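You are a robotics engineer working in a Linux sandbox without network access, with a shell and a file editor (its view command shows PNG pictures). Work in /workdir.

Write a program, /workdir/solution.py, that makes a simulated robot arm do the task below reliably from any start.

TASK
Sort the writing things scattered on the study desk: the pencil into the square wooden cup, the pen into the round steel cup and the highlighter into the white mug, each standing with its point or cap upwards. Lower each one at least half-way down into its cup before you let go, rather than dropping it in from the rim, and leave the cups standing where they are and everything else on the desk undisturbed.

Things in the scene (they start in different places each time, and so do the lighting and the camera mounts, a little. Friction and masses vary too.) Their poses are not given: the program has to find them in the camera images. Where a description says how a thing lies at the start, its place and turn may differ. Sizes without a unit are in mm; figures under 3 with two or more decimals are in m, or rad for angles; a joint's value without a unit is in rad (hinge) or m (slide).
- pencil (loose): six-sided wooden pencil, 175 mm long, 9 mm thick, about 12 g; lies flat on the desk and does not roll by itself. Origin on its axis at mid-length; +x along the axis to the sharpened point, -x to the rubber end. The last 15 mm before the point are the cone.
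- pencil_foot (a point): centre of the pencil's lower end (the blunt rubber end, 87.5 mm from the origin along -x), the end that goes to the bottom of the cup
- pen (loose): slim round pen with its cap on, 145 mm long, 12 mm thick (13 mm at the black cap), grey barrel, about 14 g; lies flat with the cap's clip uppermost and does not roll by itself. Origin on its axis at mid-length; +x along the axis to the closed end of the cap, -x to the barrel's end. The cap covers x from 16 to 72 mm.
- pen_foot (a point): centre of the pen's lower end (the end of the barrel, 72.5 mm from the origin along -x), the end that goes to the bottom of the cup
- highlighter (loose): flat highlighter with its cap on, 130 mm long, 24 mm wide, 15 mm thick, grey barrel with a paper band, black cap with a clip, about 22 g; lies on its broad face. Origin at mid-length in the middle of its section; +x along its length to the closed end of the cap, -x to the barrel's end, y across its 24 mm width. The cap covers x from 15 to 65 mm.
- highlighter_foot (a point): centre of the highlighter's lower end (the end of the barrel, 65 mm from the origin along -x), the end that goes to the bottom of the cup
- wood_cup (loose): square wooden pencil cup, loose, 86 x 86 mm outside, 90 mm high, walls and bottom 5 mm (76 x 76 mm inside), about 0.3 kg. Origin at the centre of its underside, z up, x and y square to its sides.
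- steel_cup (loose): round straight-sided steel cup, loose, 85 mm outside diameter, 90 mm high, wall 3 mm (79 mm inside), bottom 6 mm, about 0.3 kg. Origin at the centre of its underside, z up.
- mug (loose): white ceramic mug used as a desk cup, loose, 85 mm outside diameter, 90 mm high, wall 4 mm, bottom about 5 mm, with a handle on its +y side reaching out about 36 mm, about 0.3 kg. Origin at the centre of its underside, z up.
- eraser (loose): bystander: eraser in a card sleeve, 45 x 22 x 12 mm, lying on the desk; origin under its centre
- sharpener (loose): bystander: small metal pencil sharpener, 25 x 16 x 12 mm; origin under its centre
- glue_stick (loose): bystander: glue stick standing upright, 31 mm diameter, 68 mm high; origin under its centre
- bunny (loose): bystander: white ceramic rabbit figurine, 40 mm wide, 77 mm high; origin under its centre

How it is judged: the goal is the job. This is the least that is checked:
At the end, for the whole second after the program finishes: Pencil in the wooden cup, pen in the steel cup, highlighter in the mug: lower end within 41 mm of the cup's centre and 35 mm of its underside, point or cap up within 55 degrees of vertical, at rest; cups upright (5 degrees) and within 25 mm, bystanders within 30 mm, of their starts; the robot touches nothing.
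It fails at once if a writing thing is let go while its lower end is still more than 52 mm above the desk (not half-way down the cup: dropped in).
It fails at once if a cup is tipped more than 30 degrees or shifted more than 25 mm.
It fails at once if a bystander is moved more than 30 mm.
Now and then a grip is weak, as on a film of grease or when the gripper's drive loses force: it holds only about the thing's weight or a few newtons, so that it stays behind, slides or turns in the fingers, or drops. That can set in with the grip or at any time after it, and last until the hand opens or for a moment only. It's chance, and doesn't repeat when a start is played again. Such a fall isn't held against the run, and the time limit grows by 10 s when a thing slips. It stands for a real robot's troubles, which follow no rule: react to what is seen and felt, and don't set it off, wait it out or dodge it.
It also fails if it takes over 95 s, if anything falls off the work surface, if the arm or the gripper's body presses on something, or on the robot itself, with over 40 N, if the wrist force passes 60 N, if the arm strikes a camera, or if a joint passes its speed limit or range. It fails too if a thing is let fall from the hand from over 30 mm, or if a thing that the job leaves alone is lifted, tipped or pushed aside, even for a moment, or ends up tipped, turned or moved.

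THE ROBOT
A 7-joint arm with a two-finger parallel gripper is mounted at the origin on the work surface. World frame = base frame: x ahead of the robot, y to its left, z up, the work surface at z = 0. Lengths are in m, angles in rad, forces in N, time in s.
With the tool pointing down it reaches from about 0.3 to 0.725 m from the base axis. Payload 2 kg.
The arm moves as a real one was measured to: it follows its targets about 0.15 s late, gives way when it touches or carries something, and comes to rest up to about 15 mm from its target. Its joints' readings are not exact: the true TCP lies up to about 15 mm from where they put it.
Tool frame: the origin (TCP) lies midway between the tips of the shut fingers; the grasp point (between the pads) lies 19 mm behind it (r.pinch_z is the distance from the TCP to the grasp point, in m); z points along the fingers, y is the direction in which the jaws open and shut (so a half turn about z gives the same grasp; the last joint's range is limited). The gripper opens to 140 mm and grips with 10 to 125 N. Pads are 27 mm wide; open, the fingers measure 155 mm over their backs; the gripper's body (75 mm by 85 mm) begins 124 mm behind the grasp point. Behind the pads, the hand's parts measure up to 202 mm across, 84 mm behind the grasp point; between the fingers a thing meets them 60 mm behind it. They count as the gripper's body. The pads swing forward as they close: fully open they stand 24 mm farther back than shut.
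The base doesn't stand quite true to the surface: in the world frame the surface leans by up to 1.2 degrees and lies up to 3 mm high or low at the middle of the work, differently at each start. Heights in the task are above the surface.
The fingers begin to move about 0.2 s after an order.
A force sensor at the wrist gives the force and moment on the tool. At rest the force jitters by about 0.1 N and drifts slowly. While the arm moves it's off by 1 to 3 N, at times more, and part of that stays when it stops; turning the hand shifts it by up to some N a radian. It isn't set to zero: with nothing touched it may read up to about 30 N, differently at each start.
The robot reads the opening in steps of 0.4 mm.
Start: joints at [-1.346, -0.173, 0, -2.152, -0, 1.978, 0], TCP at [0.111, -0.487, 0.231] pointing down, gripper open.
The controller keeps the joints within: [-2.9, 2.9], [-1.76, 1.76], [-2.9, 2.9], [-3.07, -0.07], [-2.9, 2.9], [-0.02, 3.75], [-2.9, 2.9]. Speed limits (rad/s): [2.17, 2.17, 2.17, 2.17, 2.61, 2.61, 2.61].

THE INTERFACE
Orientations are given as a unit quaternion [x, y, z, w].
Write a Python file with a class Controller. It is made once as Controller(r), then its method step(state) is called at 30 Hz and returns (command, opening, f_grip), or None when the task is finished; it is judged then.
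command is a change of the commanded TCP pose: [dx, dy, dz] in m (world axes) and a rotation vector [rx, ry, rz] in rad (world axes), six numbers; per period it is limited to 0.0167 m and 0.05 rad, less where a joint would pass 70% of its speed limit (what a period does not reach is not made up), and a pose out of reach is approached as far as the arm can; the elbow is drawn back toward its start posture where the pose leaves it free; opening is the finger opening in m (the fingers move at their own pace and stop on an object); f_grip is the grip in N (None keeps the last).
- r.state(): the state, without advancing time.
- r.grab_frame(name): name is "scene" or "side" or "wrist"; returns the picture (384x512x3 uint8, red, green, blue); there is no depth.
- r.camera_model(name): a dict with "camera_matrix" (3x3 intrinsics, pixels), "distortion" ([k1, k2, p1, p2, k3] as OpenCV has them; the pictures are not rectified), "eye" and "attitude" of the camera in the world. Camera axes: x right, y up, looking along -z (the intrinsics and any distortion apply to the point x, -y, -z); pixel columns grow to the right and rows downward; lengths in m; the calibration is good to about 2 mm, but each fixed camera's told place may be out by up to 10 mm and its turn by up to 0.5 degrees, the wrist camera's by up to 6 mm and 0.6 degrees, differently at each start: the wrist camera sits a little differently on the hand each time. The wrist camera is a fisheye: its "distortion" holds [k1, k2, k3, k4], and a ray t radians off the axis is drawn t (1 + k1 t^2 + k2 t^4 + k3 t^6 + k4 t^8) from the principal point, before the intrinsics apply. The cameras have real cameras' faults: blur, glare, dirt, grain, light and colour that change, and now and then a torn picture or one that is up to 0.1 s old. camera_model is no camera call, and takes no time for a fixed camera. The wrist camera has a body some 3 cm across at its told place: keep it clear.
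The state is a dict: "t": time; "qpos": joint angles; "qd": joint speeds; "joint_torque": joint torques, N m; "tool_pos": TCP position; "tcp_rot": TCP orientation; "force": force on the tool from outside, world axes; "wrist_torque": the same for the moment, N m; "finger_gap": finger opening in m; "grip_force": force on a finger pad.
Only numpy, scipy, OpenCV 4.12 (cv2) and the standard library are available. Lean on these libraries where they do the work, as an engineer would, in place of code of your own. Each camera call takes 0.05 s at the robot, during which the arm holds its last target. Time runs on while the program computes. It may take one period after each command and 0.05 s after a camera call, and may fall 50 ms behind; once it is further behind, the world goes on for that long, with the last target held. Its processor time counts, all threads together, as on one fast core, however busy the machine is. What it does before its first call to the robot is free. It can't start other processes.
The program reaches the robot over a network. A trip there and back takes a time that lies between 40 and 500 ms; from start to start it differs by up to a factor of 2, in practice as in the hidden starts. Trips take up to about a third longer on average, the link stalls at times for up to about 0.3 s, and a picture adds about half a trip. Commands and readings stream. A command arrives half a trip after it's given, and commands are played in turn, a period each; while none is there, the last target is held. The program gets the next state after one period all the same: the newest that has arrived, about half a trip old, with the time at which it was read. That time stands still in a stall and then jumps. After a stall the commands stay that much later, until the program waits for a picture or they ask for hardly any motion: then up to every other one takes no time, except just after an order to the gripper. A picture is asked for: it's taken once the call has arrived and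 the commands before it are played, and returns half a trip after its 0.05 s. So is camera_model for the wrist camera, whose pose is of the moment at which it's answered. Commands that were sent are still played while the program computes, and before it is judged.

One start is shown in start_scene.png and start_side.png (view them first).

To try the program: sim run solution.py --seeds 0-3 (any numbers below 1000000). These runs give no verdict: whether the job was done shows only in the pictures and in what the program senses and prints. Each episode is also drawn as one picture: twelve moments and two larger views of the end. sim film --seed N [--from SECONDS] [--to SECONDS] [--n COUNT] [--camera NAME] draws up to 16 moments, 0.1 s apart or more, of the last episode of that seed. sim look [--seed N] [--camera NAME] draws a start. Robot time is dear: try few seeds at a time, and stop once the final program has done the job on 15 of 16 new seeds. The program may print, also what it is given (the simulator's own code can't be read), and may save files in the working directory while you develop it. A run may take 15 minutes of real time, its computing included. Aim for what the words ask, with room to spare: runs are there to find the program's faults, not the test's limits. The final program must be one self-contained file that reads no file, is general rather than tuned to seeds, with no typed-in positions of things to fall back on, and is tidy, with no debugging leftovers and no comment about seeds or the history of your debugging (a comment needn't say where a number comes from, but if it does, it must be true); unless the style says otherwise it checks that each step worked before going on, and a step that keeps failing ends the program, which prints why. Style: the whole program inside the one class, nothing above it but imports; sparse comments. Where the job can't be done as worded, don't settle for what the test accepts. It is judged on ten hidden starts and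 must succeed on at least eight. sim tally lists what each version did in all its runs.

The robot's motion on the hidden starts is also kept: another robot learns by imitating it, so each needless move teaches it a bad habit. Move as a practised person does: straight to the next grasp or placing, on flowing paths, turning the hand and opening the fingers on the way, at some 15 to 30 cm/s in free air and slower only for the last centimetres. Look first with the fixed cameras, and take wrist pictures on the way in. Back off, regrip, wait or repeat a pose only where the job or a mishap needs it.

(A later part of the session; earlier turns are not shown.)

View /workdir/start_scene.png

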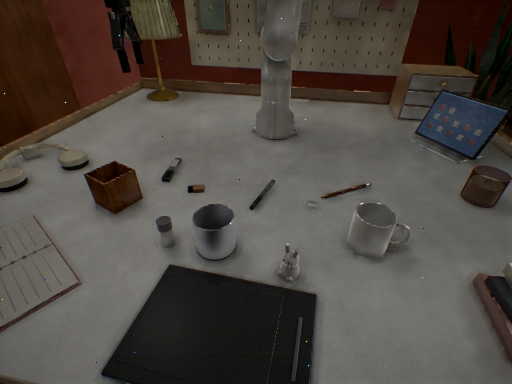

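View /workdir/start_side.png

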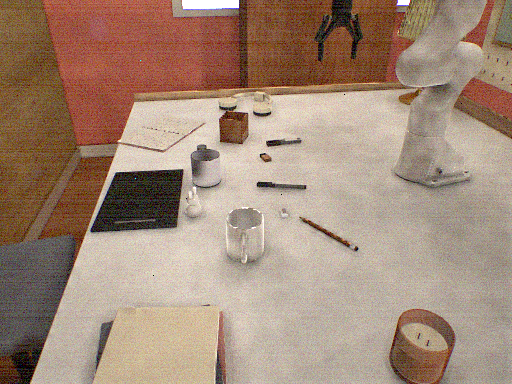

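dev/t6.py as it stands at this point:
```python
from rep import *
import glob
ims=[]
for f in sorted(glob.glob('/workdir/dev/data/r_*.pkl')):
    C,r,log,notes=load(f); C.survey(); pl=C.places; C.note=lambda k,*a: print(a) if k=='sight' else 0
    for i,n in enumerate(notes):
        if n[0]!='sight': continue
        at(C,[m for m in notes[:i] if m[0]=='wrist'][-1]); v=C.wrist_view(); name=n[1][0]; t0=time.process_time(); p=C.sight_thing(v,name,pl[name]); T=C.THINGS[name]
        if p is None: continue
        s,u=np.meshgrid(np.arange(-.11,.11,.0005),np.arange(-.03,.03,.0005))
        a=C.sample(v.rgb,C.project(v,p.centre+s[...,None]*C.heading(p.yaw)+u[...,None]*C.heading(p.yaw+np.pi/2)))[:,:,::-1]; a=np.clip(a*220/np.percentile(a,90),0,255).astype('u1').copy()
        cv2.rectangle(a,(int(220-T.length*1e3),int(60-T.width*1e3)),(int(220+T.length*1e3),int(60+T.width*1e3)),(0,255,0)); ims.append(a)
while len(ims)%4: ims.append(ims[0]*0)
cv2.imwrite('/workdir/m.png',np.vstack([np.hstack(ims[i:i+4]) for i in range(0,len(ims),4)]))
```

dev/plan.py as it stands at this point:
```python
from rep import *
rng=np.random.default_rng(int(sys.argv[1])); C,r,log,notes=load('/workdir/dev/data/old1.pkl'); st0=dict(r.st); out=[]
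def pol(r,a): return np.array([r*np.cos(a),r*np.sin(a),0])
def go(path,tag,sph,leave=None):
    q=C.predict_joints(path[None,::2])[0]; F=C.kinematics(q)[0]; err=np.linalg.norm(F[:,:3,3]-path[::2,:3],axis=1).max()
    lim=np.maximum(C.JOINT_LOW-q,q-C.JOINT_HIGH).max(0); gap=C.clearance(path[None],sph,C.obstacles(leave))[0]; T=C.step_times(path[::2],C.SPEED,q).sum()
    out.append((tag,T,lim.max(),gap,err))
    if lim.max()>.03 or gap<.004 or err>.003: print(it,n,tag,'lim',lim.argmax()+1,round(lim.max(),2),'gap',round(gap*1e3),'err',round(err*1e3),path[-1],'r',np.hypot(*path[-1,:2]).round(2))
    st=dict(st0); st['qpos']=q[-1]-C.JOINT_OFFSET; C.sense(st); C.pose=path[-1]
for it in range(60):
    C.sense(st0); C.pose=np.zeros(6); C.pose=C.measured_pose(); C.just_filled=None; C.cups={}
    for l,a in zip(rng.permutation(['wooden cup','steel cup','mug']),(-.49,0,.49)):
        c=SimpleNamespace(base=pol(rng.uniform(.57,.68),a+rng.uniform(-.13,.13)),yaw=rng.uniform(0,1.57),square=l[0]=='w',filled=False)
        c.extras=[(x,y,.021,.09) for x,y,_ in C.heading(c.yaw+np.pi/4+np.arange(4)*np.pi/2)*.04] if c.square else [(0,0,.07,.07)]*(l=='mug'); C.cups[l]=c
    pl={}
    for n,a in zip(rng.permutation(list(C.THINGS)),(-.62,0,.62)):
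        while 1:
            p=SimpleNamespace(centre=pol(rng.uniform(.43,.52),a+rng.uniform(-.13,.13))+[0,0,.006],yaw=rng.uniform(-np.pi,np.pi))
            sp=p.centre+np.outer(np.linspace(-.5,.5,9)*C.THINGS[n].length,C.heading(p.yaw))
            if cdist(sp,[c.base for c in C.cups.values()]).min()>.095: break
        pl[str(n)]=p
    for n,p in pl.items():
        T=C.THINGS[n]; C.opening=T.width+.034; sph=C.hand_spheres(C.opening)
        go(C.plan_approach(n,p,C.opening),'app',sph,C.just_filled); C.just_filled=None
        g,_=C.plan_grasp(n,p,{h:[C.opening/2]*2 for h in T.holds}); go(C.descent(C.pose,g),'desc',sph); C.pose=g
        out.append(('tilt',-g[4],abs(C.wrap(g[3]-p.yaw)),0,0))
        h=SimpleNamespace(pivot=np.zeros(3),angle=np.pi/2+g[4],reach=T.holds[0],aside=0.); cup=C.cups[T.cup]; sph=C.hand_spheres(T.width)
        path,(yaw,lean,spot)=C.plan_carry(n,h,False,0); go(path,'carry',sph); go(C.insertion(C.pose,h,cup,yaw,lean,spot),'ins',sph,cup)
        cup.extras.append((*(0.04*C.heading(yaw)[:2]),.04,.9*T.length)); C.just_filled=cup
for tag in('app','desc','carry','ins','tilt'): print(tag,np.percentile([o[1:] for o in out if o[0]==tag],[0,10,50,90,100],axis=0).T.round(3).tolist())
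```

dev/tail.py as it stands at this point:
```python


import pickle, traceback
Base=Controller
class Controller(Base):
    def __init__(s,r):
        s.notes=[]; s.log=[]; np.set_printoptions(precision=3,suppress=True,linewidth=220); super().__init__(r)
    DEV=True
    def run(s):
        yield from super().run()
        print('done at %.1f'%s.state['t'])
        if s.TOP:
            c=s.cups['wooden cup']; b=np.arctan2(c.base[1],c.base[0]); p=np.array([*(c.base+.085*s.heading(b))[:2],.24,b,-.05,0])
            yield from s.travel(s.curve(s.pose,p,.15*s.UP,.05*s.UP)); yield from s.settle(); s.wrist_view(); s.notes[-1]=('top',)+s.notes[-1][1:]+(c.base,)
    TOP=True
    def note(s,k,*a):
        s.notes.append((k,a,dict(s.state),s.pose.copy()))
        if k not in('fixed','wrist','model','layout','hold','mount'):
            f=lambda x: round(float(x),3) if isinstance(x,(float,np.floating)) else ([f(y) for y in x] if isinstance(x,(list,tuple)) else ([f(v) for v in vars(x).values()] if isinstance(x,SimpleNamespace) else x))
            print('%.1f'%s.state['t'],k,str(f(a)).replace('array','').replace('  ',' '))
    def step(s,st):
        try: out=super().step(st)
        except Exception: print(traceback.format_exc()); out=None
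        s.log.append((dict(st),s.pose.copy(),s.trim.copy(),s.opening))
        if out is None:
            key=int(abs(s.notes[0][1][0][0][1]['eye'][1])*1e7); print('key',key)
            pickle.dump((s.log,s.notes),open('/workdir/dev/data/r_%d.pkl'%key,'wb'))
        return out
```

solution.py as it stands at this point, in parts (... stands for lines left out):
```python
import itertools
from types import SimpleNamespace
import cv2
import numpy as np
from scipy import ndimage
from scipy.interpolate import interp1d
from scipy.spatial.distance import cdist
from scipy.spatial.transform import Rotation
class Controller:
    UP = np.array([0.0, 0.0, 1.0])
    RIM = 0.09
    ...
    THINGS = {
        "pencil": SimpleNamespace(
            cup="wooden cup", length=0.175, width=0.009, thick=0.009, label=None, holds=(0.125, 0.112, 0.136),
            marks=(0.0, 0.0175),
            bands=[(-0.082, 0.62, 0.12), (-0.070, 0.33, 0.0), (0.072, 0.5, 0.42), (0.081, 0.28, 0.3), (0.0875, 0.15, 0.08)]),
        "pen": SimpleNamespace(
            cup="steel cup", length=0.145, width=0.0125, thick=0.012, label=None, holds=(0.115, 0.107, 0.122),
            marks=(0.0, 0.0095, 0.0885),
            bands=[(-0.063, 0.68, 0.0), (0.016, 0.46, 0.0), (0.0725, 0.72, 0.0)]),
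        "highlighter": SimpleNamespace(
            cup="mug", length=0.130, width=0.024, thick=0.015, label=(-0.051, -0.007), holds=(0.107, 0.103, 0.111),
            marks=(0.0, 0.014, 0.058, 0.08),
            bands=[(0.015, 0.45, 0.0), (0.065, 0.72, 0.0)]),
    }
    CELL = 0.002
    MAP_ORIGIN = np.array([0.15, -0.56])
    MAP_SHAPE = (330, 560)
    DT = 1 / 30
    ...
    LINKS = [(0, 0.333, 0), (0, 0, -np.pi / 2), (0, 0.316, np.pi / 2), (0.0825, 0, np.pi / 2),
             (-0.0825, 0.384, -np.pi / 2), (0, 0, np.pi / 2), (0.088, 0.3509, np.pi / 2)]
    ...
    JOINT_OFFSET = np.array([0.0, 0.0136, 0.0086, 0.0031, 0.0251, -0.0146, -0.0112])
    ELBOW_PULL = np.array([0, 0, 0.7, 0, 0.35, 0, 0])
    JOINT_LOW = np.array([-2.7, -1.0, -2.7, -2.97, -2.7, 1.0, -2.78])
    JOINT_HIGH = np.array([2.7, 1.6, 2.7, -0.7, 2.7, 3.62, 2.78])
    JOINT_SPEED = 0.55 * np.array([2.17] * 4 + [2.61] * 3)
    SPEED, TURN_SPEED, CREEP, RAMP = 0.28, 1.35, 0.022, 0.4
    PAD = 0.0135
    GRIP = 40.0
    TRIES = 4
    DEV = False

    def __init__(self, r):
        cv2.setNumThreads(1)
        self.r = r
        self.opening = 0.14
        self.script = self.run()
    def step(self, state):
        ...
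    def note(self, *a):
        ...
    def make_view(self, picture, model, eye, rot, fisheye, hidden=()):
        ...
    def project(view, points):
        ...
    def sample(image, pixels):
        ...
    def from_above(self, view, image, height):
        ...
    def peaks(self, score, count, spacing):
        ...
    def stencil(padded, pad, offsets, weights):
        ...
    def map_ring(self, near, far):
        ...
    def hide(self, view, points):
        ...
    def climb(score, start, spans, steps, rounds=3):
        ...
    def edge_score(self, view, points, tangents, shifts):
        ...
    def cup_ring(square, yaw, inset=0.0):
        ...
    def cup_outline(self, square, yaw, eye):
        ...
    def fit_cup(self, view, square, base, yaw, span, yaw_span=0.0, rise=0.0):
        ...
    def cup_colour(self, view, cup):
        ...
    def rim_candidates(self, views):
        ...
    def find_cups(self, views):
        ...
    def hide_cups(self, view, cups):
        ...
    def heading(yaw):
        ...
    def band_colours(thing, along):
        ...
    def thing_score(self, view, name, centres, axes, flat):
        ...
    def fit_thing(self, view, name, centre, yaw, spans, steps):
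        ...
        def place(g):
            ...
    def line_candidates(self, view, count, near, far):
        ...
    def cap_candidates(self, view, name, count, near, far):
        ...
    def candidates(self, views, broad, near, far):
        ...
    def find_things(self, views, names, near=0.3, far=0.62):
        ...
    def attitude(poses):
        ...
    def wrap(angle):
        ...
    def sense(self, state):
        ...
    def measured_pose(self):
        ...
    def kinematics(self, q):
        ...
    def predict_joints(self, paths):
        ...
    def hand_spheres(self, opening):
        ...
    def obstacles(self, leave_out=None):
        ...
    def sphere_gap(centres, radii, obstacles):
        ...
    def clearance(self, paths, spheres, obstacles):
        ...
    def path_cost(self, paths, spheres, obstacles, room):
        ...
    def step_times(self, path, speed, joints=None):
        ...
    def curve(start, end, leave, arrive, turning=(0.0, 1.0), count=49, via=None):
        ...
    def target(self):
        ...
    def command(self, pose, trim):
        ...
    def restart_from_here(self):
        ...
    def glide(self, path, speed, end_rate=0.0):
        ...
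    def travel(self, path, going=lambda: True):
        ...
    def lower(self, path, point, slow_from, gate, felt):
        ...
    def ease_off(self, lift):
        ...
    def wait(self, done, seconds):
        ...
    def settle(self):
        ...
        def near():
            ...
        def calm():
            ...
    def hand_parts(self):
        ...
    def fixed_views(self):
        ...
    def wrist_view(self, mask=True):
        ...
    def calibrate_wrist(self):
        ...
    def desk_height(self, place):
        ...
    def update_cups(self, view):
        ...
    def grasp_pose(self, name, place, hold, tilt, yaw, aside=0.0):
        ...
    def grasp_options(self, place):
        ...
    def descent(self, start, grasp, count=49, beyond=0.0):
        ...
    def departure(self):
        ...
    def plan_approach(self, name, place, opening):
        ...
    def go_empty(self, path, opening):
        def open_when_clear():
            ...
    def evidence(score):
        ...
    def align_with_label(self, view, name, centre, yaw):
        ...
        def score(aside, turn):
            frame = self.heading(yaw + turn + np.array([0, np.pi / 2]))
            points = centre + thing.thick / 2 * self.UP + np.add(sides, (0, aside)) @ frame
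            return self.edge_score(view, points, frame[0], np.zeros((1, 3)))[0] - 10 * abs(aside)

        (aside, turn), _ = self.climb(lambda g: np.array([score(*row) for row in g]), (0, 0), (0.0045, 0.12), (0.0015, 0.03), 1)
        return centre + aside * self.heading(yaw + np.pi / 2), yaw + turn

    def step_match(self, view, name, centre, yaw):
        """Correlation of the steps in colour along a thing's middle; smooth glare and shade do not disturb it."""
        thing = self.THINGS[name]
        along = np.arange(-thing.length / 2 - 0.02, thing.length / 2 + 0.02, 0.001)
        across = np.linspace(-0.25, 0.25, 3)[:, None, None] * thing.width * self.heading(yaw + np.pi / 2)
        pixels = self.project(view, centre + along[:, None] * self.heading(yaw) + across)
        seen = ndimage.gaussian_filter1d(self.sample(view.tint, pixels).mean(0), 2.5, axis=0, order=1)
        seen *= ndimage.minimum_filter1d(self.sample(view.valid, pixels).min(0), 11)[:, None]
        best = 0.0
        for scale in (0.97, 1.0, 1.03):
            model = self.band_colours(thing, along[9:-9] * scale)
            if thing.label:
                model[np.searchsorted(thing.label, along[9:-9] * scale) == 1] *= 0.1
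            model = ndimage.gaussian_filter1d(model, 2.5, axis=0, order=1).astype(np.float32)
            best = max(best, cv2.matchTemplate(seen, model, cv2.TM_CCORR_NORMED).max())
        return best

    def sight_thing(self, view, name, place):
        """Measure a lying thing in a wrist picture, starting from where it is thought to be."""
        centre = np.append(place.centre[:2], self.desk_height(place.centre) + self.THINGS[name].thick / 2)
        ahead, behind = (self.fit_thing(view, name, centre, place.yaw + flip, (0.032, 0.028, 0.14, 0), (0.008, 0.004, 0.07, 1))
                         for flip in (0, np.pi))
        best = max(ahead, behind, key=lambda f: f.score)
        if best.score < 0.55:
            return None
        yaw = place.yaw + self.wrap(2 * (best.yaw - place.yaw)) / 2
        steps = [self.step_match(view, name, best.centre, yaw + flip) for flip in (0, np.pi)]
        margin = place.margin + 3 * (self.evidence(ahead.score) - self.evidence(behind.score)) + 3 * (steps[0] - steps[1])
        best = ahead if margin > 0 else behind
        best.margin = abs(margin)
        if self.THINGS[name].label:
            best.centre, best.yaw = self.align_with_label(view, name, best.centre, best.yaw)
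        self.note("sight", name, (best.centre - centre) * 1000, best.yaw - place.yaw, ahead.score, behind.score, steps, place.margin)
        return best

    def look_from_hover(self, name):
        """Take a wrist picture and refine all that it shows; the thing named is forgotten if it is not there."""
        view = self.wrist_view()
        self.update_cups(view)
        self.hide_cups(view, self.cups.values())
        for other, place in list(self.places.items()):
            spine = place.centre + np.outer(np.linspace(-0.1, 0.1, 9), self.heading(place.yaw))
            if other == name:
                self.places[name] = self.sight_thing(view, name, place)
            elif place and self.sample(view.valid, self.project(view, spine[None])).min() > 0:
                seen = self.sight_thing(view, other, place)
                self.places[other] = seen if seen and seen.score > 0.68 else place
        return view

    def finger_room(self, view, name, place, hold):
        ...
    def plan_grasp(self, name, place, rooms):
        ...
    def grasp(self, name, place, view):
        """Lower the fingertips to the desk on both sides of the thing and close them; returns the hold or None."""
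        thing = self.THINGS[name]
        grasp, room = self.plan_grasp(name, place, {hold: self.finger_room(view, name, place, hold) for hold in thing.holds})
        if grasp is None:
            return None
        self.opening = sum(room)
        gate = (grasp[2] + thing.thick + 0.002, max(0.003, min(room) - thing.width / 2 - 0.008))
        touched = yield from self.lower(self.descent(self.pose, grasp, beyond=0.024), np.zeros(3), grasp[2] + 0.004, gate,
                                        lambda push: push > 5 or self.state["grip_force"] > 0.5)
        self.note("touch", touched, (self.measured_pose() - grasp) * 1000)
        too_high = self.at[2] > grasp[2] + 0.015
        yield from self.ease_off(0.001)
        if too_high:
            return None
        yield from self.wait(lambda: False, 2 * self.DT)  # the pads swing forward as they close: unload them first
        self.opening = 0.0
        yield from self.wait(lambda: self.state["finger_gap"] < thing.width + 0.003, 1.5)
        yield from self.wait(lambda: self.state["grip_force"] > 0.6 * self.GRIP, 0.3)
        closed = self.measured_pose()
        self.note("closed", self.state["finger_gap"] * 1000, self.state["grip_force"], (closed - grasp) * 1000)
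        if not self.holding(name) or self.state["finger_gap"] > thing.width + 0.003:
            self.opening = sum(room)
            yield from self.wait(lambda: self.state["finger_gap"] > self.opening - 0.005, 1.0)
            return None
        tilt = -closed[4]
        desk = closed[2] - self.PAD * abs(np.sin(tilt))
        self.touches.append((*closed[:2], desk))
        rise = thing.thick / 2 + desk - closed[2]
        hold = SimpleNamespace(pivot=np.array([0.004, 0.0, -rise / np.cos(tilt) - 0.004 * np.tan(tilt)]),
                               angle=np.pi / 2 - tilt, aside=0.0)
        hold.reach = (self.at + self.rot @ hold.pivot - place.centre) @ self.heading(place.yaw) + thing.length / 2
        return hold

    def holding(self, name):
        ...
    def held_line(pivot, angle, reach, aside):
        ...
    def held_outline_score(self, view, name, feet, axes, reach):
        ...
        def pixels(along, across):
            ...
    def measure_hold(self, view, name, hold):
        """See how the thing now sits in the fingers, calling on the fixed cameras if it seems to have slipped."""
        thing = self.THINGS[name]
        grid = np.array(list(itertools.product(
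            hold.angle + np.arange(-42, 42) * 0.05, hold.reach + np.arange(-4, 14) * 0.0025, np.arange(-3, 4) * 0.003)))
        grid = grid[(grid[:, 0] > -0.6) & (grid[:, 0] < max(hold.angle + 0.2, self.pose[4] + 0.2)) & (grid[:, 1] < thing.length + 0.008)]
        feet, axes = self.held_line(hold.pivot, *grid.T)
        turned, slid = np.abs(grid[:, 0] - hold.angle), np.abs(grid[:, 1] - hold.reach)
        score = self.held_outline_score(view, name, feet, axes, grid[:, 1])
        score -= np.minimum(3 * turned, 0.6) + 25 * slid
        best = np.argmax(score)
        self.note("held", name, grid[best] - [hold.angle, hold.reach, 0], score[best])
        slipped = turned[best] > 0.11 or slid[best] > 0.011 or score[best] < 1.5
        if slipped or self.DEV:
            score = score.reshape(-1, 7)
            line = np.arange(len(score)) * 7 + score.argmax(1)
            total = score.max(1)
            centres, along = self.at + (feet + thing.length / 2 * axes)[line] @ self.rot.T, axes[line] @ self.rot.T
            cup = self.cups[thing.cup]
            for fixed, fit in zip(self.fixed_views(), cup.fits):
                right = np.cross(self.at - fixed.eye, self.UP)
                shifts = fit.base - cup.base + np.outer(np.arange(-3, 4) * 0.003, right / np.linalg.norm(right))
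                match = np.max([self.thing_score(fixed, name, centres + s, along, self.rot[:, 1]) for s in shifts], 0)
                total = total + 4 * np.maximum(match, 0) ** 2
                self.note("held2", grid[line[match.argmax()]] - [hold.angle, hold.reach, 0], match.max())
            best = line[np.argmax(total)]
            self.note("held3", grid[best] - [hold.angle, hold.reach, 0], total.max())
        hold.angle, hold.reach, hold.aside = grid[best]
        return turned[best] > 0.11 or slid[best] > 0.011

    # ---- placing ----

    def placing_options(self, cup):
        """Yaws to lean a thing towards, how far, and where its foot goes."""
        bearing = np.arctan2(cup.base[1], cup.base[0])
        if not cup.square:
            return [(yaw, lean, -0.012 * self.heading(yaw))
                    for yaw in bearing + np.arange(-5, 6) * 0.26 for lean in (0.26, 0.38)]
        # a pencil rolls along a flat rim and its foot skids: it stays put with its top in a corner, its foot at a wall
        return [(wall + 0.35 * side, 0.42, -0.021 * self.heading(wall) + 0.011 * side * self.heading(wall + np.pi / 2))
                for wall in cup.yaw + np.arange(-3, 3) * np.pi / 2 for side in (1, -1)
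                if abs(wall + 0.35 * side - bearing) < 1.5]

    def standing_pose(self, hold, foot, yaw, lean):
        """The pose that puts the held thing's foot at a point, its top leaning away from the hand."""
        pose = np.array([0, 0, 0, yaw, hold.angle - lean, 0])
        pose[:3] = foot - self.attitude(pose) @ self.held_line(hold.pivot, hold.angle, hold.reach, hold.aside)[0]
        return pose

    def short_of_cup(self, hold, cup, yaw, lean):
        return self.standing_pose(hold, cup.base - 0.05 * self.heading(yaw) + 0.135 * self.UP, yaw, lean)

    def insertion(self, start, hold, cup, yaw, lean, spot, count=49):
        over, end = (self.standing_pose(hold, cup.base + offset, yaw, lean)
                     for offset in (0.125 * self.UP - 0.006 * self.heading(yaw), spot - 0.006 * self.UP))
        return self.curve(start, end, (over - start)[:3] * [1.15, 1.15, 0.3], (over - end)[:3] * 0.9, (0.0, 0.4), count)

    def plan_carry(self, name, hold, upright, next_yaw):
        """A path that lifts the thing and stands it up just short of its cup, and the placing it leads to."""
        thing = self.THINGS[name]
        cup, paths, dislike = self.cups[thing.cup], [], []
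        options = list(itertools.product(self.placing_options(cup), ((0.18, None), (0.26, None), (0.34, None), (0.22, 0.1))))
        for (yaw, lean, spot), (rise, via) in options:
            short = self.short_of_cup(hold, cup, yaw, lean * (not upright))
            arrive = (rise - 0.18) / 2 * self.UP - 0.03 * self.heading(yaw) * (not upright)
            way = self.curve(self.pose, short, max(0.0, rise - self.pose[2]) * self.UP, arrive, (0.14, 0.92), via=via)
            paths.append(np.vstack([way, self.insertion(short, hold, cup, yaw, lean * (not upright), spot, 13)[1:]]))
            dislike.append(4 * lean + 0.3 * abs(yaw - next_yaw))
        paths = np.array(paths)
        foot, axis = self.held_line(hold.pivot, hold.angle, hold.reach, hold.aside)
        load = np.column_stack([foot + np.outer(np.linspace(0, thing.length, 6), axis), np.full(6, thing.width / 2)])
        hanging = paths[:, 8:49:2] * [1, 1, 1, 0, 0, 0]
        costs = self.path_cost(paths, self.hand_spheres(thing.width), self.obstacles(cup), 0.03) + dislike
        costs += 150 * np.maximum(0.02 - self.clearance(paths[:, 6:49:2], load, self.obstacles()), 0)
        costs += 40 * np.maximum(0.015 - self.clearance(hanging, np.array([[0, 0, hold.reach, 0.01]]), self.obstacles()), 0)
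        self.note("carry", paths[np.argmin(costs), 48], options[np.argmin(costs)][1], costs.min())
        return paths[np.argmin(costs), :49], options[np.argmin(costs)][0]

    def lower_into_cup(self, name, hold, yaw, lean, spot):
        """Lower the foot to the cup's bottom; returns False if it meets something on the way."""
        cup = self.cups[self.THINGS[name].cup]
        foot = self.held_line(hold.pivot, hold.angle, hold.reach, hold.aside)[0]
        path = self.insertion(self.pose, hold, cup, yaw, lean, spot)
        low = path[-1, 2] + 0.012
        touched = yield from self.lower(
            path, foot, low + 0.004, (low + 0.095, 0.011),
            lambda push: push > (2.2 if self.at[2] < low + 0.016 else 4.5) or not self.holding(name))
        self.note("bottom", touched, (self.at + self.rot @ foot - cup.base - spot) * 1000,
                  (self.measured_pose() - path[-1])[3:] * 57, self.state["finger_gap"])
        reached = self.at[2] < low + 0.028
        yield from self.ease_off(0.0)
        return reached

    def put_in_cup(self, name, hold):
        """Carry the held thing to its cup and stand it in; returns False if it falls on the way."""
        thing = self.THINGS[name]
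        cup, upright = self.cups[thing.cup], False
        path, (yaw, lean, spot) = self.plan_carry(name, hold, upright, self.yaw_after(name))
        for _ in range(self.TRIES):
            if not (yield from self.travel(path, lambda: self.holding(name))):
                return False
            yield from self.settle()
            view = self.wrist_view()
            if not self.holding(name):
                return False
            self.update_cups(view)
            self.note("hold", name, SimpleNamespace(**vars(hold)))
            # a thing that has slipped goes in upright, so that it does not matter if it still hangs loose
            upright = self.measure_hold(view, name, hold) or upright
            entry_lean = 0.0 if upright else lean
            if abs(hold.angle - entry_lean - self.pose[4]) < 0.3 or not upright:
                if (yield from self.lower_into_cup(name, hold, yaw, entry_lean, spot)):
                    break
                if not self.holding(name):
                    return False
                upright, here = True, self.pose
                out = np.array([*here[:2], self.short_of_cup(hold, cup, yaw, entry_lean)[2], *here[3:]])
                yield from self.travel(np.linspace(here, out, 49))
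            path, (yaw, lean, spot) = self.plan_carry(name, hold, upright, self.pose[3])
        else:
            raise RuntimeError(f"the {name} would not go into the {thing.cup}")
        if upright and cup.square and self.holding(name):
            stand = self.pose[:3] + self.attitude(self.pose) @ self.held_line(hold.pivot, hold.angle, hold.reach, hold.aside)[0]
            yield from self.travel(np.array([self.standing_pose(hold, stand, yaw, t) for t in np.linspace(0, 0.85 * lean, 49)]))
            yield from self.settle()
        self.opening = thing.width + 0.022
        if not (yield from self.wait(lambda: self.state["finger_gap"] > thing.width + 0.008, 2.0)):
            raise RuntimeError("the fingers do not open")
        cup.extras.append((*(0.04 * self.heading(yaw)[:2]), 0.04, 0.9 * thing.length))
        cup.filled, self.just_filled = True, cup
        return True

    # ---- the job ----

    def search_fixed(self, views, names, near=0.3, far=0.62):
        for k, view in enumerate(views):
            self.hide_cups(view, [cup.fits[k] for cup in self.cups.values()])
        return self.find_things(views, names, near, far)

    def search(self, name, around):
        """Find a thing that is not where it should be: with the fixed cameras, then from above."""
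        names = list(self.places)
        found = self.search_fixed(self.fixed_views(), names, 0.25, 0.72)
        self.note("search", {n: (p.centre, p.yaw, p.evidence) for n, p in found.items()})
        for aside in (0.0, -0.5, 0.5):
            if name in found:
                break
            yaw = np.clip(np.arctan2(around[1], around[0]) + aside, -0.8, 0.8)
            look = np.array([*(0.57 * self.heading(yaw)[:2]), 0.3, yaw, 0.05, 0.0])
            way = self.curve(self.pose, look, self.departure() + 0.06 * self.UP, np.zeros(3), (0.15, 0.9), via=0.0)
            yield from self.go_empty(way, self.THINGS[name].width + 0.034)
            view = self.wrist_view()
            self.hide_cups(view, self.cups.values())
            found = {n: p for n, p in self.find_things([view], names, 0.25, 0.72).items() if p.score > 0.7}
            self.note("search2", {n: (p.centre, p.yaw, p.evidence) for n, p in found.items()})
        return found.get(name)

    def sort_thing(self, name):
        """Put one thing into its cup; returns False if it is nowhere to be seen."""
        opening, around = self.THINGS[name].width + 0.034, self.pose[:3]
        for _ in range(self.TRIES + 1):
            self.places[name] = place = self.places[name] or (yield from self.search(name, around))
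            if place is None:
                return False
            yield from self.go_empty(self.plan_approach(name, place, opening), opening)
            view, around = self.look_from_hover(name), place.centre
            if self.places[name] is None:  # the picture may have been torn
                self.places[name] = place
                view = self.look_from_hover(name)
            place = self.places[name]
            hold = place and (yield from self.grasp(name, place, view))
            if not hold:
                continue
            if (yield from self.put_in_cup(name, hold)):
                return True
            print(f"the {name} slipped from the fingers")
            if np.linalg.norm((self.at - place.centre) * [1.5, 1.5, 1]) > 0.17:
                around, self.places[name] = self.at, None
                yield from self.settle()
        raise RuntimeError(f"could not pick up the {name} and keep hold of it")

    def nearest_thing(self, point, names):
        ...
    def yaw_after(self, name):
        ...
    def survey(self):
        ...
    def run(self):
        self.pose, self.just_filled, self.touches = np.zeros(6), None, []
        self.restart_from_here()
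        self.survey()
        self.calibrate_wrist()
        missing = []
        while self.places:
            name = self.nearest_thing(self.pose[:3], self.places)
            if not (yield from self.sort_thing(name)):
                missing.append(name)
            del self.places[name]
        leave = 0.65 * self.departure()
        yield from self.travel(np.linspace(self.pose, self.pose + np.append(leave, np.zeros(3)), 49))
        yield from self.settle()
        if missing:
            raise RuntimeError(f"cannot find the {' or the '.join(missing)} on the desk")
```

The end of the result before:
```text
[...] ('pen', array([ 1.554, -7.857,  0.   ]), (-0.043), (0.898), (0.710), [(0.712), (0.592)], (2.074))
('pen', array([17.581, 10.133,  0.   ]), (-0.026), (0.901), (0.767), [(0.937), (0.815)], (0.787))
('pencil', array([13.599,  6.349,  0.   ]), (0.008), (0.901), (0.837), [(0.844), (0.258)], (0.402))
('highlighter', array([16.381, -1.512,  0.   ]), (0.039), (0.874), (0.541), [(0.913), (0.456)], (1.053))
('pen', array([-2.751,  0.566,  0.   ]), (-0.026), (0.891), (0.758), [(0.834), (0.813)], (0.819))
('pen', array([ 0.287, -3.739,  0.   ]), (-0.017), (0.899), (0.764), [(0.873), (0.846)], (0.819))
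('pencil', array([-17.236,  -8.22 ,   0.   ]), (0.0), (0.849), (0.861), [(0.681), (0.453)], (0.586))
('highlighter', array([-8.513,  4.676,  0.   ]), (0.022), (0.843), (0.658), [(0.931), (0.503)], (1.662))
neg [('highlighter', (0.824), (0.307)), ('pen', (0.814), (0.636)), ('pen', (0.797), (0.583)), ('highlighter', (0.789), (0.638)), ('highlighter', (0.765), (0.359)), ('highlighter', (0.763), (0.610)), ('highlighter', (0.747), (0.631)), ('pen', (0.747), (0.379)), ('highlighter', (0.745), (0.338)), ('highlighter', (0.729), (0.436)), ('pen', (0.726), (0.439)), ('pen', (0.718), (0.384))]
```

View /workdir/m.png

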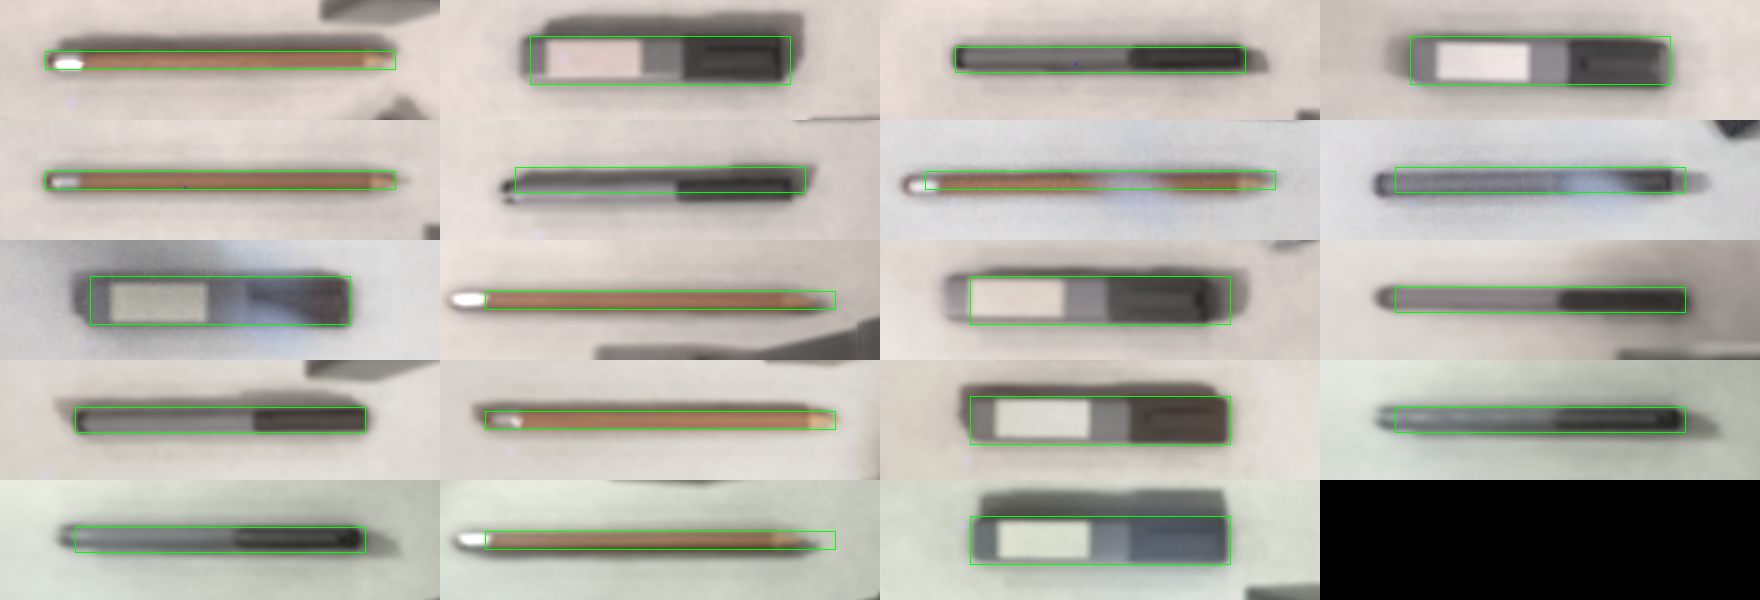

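```bash
cd /workdir; python3 - <<'E'
s=open('solution.py').read()
a=s.index("    def step_match"); b=s.index("    def look_from_hover")
s=s[:a]+'''    def step_match(self, view, name, centre, yaw):
        """Correlation of the steps in colour along a thing's middle, and the centre at which it peaks.

        Smooth glare and shade do not disturb it.
        """
        thing = self.THINGS[name]
        along = np.arange(-thing.length / 2 - 0.026, thing.length / 2 + 0.026, 0.001)
        across = np.linspace(-0.25, 0.25, 3)[:, None, None] * thing.width * self.heading(yaw + np.pi / 2)
        pixels = self.project(view, centre + along[:, None] * self.heading(yaw) + across)
        seen = ndimage.gaussian_filter1d(self.sample(view.tint, pixels).mean(0), 2.5, axis=0, order=1)
        seen *= ndimage.minimum_filter1d(self.sample(view.valid, pixels).min(0), 11)[:, None]
        matches = []
        for scale in (0.97, 1.0, 1.03):
            model = self.band_colours(thing, along[16:-16] * scale)
            if thing.label:
                model[np.searchsorted(thing.label, along[16:-16] * scale) == 1] *= 0.1
            model = ndimage.gaussian_filter1d(model, 2.5, axis=0, order=1).astype(np.float32)
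            matches.append(cv2.matchTemplate(seen, model, cv2.TM_CCORR_NORMED)[:, 0])
        matches = np.max(matches, 0)
        return matches.max(), centre + 0.001 * (matches.argmax() - 16) * self.heading(yaw)

    def sight_thing(self, view, name, place):
        """Measure a lying thing in a wrist picture, starting from where it is thought to be."""
        thing = self.THINGS[name]
        centre = np.append(place.centre[:2], self.desk_height(place.centre) + thing.thick / 2)
        fits = [self.fit_thing(view, name, centre, place.yaw + flip, (0.032, 0.03, 0.14), (0.008, 0.003, 0.07), True)
                for flip in (0, np.pi)]
        best = max(fits, key=lambda f: f.score)
        yaws = place.yaw + self.wrap(2 * (best.yaw - place.yaw)) / 2 + np.array([0, np.pi])
        steps, centres = zip(*(self.step_match(view, name, best.centre, yaw) for yaw in yaws))
        self.note("q", name, best.score, max(steps))
        if best.score < 0.62 or max(steps) < 0.4:
            return None
        margin = place.margin + 2 * (self.evidence(fits[0].score) - self.evidence(fits[1].score)) + 4 * (steps[0] - steps[1])
        way = int(margin < 0)
        best.centre, best.yaw, best.margin = centres[way], yaws[way], abs(margin)
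        if thing.label:
            best.centre, best.yaw = self.align_with_label(view, name, best.centre, best.yaw)
        self.note("sight", name, (best.centre - centre) * 1000, best.yaw - place.yaw, fits[0].score, fits[1].score, steps, place.margin)
        return best

'''+s[b:]
a=s.index("    def placing_options"); b=s.index("    # ---- the job")
s=s[:a]+'''    def placing_options(self, cup):
        """Yaws to lean a thing towards, how far, and where its foot goes."""
        bearing = np.arctan2(cup.base[1], cup.base[0])
        if not cup.square:
            return [(yaw, lean, -0.014 * self.heading(yaw))
                    for yaw in bearing + np.arange(-5, 6) * 0.26 for lean in (0.27, 0.36)]
        # a pencil rolls along a flat rim and its foot skids: it stays put with its top in a corner, its foot at a wall
        return [(wall + 0.35 * side, 0.42, -0.022 * self.heading(wall) + 0.011 * side * self.heading(wall + np.pi / 2))
                for wall in cup.yaw + np.arange(-3, 3) * np.pi / 2 for side in (1, -1)
                if abs(wall + 0.35 * side - bearing) < 1.5]

    def foot(self, hold):
        return self.held_line(hold.pivot, hold.angle, hold.reach, hold.aside)[0]

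    def standing_poses(self, hold, feet, yaw, lean):
        """Poses that put the held thing's foot at given points, its top leaning away from the hand."""
        angles = np.stack(np.broadcast_arrays(yaw, hold.angle - lean, 0.0), -1)
        poses = np.concatenate(np.broadcast_arrays(feet, angles), -1)
        poses[..., :3] -= self.attitude(poses) @ self.foot(hold)
        return poses

    def insertion(self, start, hold, cup, placing, count=49):
        """A path that takes the foot over the rim and down past the bottom; inside, a firmly held thing leans further."""
        yaw, lean, spot = placing
        begin = np.append(start[:3] + self.attitude(start) @ self.foot(hold), start[3:])
        over = cup.base + 0.125 * self.UP - 0.01 * self.heading(yaw)
        end = np.append(cup.base + spot - 0.006 * self.UP, [yaw, 0, 0])
        path = self.curve(begin, end, (over - begin[:3]) * [1.15, 1.15, 0.3], 0.9 * (over - end[:3]), (0.0, 0.4), count)
        leans = (hold.angle - start[4], 0, 0, 0) if hold.slipped else (hold.angle - start[4], self.ENTRY_LEAN, self.ENTRY_LEAN, lean)
        return self.standing_poses(hold, path[:, :3], path[:, 3], np.interp(np.linspace(0, 1, count), (0, 0.4, 0.6, 0.93), leans))

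    def plan_carry(self, name, hold, next_yaw):
        """A path that lifts the thing and stands it up just short of its cup, and the placing it leads to."""
        thing = self.THINGS[name]
        cup, paths, dislike = self.cups[thing.cup], [], []
        options = list(itertools.product(self.placing_options(cup), ((0.18, None), (0.26, None), (0.34, None), (0.22, 0.1))))
        for placing, (rise, via) in options:
            yaw, lean, _ = placing
            short = self.standing_poses(hold, cup.base - 0.05 * self.heading(yaw) + 0.135 * self.UP, yaw,
                                        0.0 if hold.slipped else self.ENTRY_LEAN)
            arrive = (rise - 0.18) / 2 * self.UP - 0.03 * self.heading(yaw) * (not hold.slipped)
            way = self.curve(self.pose, short, max(0.0, rise - self.pose[2]) * self.UP, arrive, (0.14, 0.92), via=via)
            paths.append(np.vstack([way, self.insertion(short, hold, cup, placing, 13)[1:]]))
            dislike.append(4 * lean + 0.3 * abs(yaw - next_yaw))
        paths = np.array(paths)
        foot, axis = self.held_line(hold.pivot, hold.angle, hold.reach, hold.aside)
        load = np.column_stack([foot + np.outer(np.linspace(0, thing.length, 6), axis), np.full(6, thing.width / 2)])
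        hanging = self.sphere_gap(paths[:, 8:49, :3] - hold.reach * self.UP, 0.01, self.obstacles()).min(1)
        costs = self.path_cost(paths, self.hand_spheres(thing.width), self.obstacles(cup), 0.03) + dislike
        costs += 150 * np.maximum(0.02 - self.clearance(paths[:, 6:49:2], load, self.obstacles()), 0)
        costs += 40 * np.maximum(0.015 - hanging, 0)
        self.note("carry", paths[np.argmin(costs), 48], options[np.argmin(costs)][1], costs.min())
        return paths[np.argmin(costs), :49], options[np.argmin(costs)][0]

    def lower_into_cup(self, name, hold, placing):
        """Lower the foot to the cup's bottom; returns False, back where it began, if it meets something on the way."""
        cup, start = self.cups[self.THINGS[name].cup], self.pose
        path = self.insertion(start, hold, cup, placing)
        low = path[-1, 2] + 0.012
        touched = yield from self.lower(
            path, self.foot(hold), low + 0.004, (low + 0.1, 0.011),
            lambda push: push > (2.2 if self.at[2] < low + 0.016 else 5) or not self.holding(name))
        self.note("bottom", touched, (self.at + self.rot @ self.foot(hold) - cup.base - placing[2]) * 1000,
                  (self.measured_pose() - path[-1])[3:] * 57, self.state["finger_gap"])
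        depth = low + 0.084 - self.at[2]
        yield from self.ease_off(0.0)
        if depth > (0.056 if self.holding(name) else 0.02):
            return True
        yield from self.travel(self.curve(self.pose, start, (start[2] - self.pose[2]) * self.UP, np.zeros(3)))
        return False

    def put_in_cup(self, name, hold):
        """Carry the held thing to its cup and stand it in; returns False if it falls on the way."""
        thing = self.THINGS[name]
        cup = self.cups[thing.cup]
        for attempt in range(self.TRIES):
            path, placing = self.plan_carry(name, hold, self.pose[3] if attempt else self.yaw_after(name))
            if not (yield from self.travel(path, lambda: self.holding(name))):
                return False
            yield from self.settle()
            view = self.wrist_view()
            if not self.holding(name):
                return False
            self.update_cups(view)
            self.note("hold", name, SimpleNamespace(**vars(hold)))
            self.measure_hold(view, name, hold)
            # a thing that has slipped goes in upright, so that it does not matter if it still hangs loose
            high_enough = (self.at + self.rot @ self.foot(hold) - cup.base)[2] > self.RIM + 0.018
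            if hold.slipped and (abs(hold.angle - self.pose[4]) > 0.16 or not high_enough):
                continue
            if (yield from self.lower_into_cup(name, hold, placing)):
                break
            hold.slipped = True
        else:
            raise RuntimeError(f"the {name} would not go into the {thing.cup}")
        yaw, lean, _ = placing
        if hold.slipped and self.holding(name):
            stand = self.pose[:3] + self.attitude(self.pose) @ self.foot(hold)
            yield from self.travel(self.standing_poses(hold, stand, yaw, np.linspace(hold.angle - self.pose[4], 0.85 * lean, 49)))
            yield from self.settle()
        self.opening = thing.width + 0.022
        if not (yield from self.wait(lambda: self.state["finger_gap"] > thing.width + 0.008, 2.0)):
            raise RuntimeError("the fingers do not open")
        cup.extras.append((*(0.04 * self.heading(yaw)[:2]), 0.04, 0.9 * thing.length))
        cup.filled, self.just_filled = True, cup
        return True

'''+s[b:]
s=s.replace("        return turned[best] > 0.11 or slid[best] > 0.011\n","        hold.slipped |= turned[best] > 0.11 or slid[best] > 0.011\n")
s=s.replace("angle=np.pi / 2 - tilt, aside=0.0)","angle=np.pi / 2 - tilt, aside=0.0, slipped=False)")
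s=s.replace("    GRIP = 40.0\n","    GRIP = 40.0\n    ENTRY_LEAN = 0.27\n")
s=s.replace('''    def search(self, name, around):
        """Find a thing that is not where it should be: with the fixed cameras, then from above."""
        names = list(self.places)
        found = self.search_fixed(self.fixed_views(), names, 0.25, 0.72)''','''    def search(self, name, around, use_fixed):
        """Find a thing that is not where it should be: with the fixed cameras, then from above."""
        names = list(self.places)
        found = self.search_fixed(self.fixed_views(), names, 0.25, 0.72) if use_fixed else {}''')
s=s.replace("opening, around = self.THINGS[name].width + 0.034, self.pose[:3]","opening, around, misled = self.THINGS[name].width + 0.034, self.pose[:3], False")
s=s.replace("self.search(name, around))","self.search(name, around, not misled))")
s=s.replace("            place = self.places[name]\n            hold = place and","            place = self.places[name]\n            misled = place is None\n            hold = place and")
s=s.replace("                missing.append(name)\n","                missing.append(name)\n                self.cups[self.THINGS[name].cup].extras.append((0, 0, 0.075, 0.17))  # it may have fallen in\n")
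open('solution.py','w').write(s)
t=open('dev/plan.py').read()
t=t.replace("aside=0.)","aside=0.,slipped=False)").replace("path,(yaw,lean,spot)=C.plan_carry(n,h,False,0)","path,pg=C.plan_carry(n,h,0); yaw=pg[0]").replace("cup,yaw,lean,spot)","cup,pg)")
open('dev/plan.py','w').write(t)
E
sed -i "s/    DEV=True/    DEV=False/; s/'hold','mount')/'hold','mount','q')/" dev/tail.py; cd dev;  python3 t6.py >/dev/null; python3 plan.py 2 | cut -c1-260
```

View /workdir/m.png

```text
0 pen app lim 4 -0.12 gap 92 err 7 [ 0.372  0.189  0.114 -1.965 -0.42   0.   ] r 0.42
5 pen app lim 7 -0.27 gap 24 err 7 [ 0.382  0.304  0.114 -1.604 -0.42   0.   ] r 0.49
5 pen desc lim 4 -0.33 gap 4 err 0 [ 0.382  0.297  0.004 -1.604 -0.42   0.   ] r 0.48
7 pen desc lim 6 -0.68 gap -6 err 0 [ 0.451  0.286  0.004  1.254 -0.42   0.   ] r 0.53
11 pen app lim 4 -0.08 gap 52 err 7 [ 0.409  0.356  0.114  1.316 -0.42   0.   ] r 0.54
26 highlighter desc lim 6 -0.87 gap 4 err 0 [ 0.51  -0.037  0.002 -1.141 -0.42   0.   ] r 0.51
29 pen ins lim 2 0.07 gap 32 err 0 [ 0.508 -0.328  0.105 -1.334  1.261  0.   ] r 0.61
29 pencil app lim 2 0.07 gap 32 err 0 [ 0.377  0.147  0.115 -1.664 -0.42   0.   ] r 0.4
36 pen app lim 4 -0.14 gap 81 err 5 [ 0.394  0.     0.109  2.69  -0.04   0.   ] r 0.39
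50 pencil app lim 7 -0.21 gap 39 err 8 [ 0.304  0.379  0.115  2.272 -0.42   0.   ] r 0.49
51 highlighter desc lim 4 -0.83 gap 3 err 0 [ 0.472  0.088  0.002  1.234 -0.42   0.   ] r 0.48
app [[0.799, 1.169, 1.954, 3.274, 3.965], [-0.848, -0.729, -0.303, -0.077, 0.072], [0.024, 0.041, 0.101, 0.163, 0.215], [0.0, 0.0, 0.0, 0.001, 0.008]]
desc [[0.393, 0.456, 0.456, 0.491, 0.686], [-0.915, -0.79, -0.538, -0.077, 0.003], [-0.006, 0.018, 0.081, 0.14, 0.215], [0.0, 0.0, 0.0, 0.0, 0.0]]
carry [[1.366, 1.493, 1.858, 2.572, 3.038], [-0.817, -0.707, -0.416, -0.135, 0.022], [0.007, 0.028, 0.086, 0.129, 0.156], [0.0, 0.0, 0.0, 0.0, 0.0]]
ins [[0.588, 0.588, 0.588, 0.618, 0.632], [-0.847, -0.664, -0.518, -0.259, 0.072], [0.031, 0.059, 0.134, 0.243, 0.387], [0.0, 0.0, 0.0, 0.0, 0.0]]
tilt [[0.04, 0.17, 0.42, 0.42, 0.42], [0.0, 0.0, 0.0, 0.0, 0.3], [0.0, 0.0, 0.0, 0.0, 0.0], [0.0, 0.0, 0.0, 0.0, 0.0]]
```

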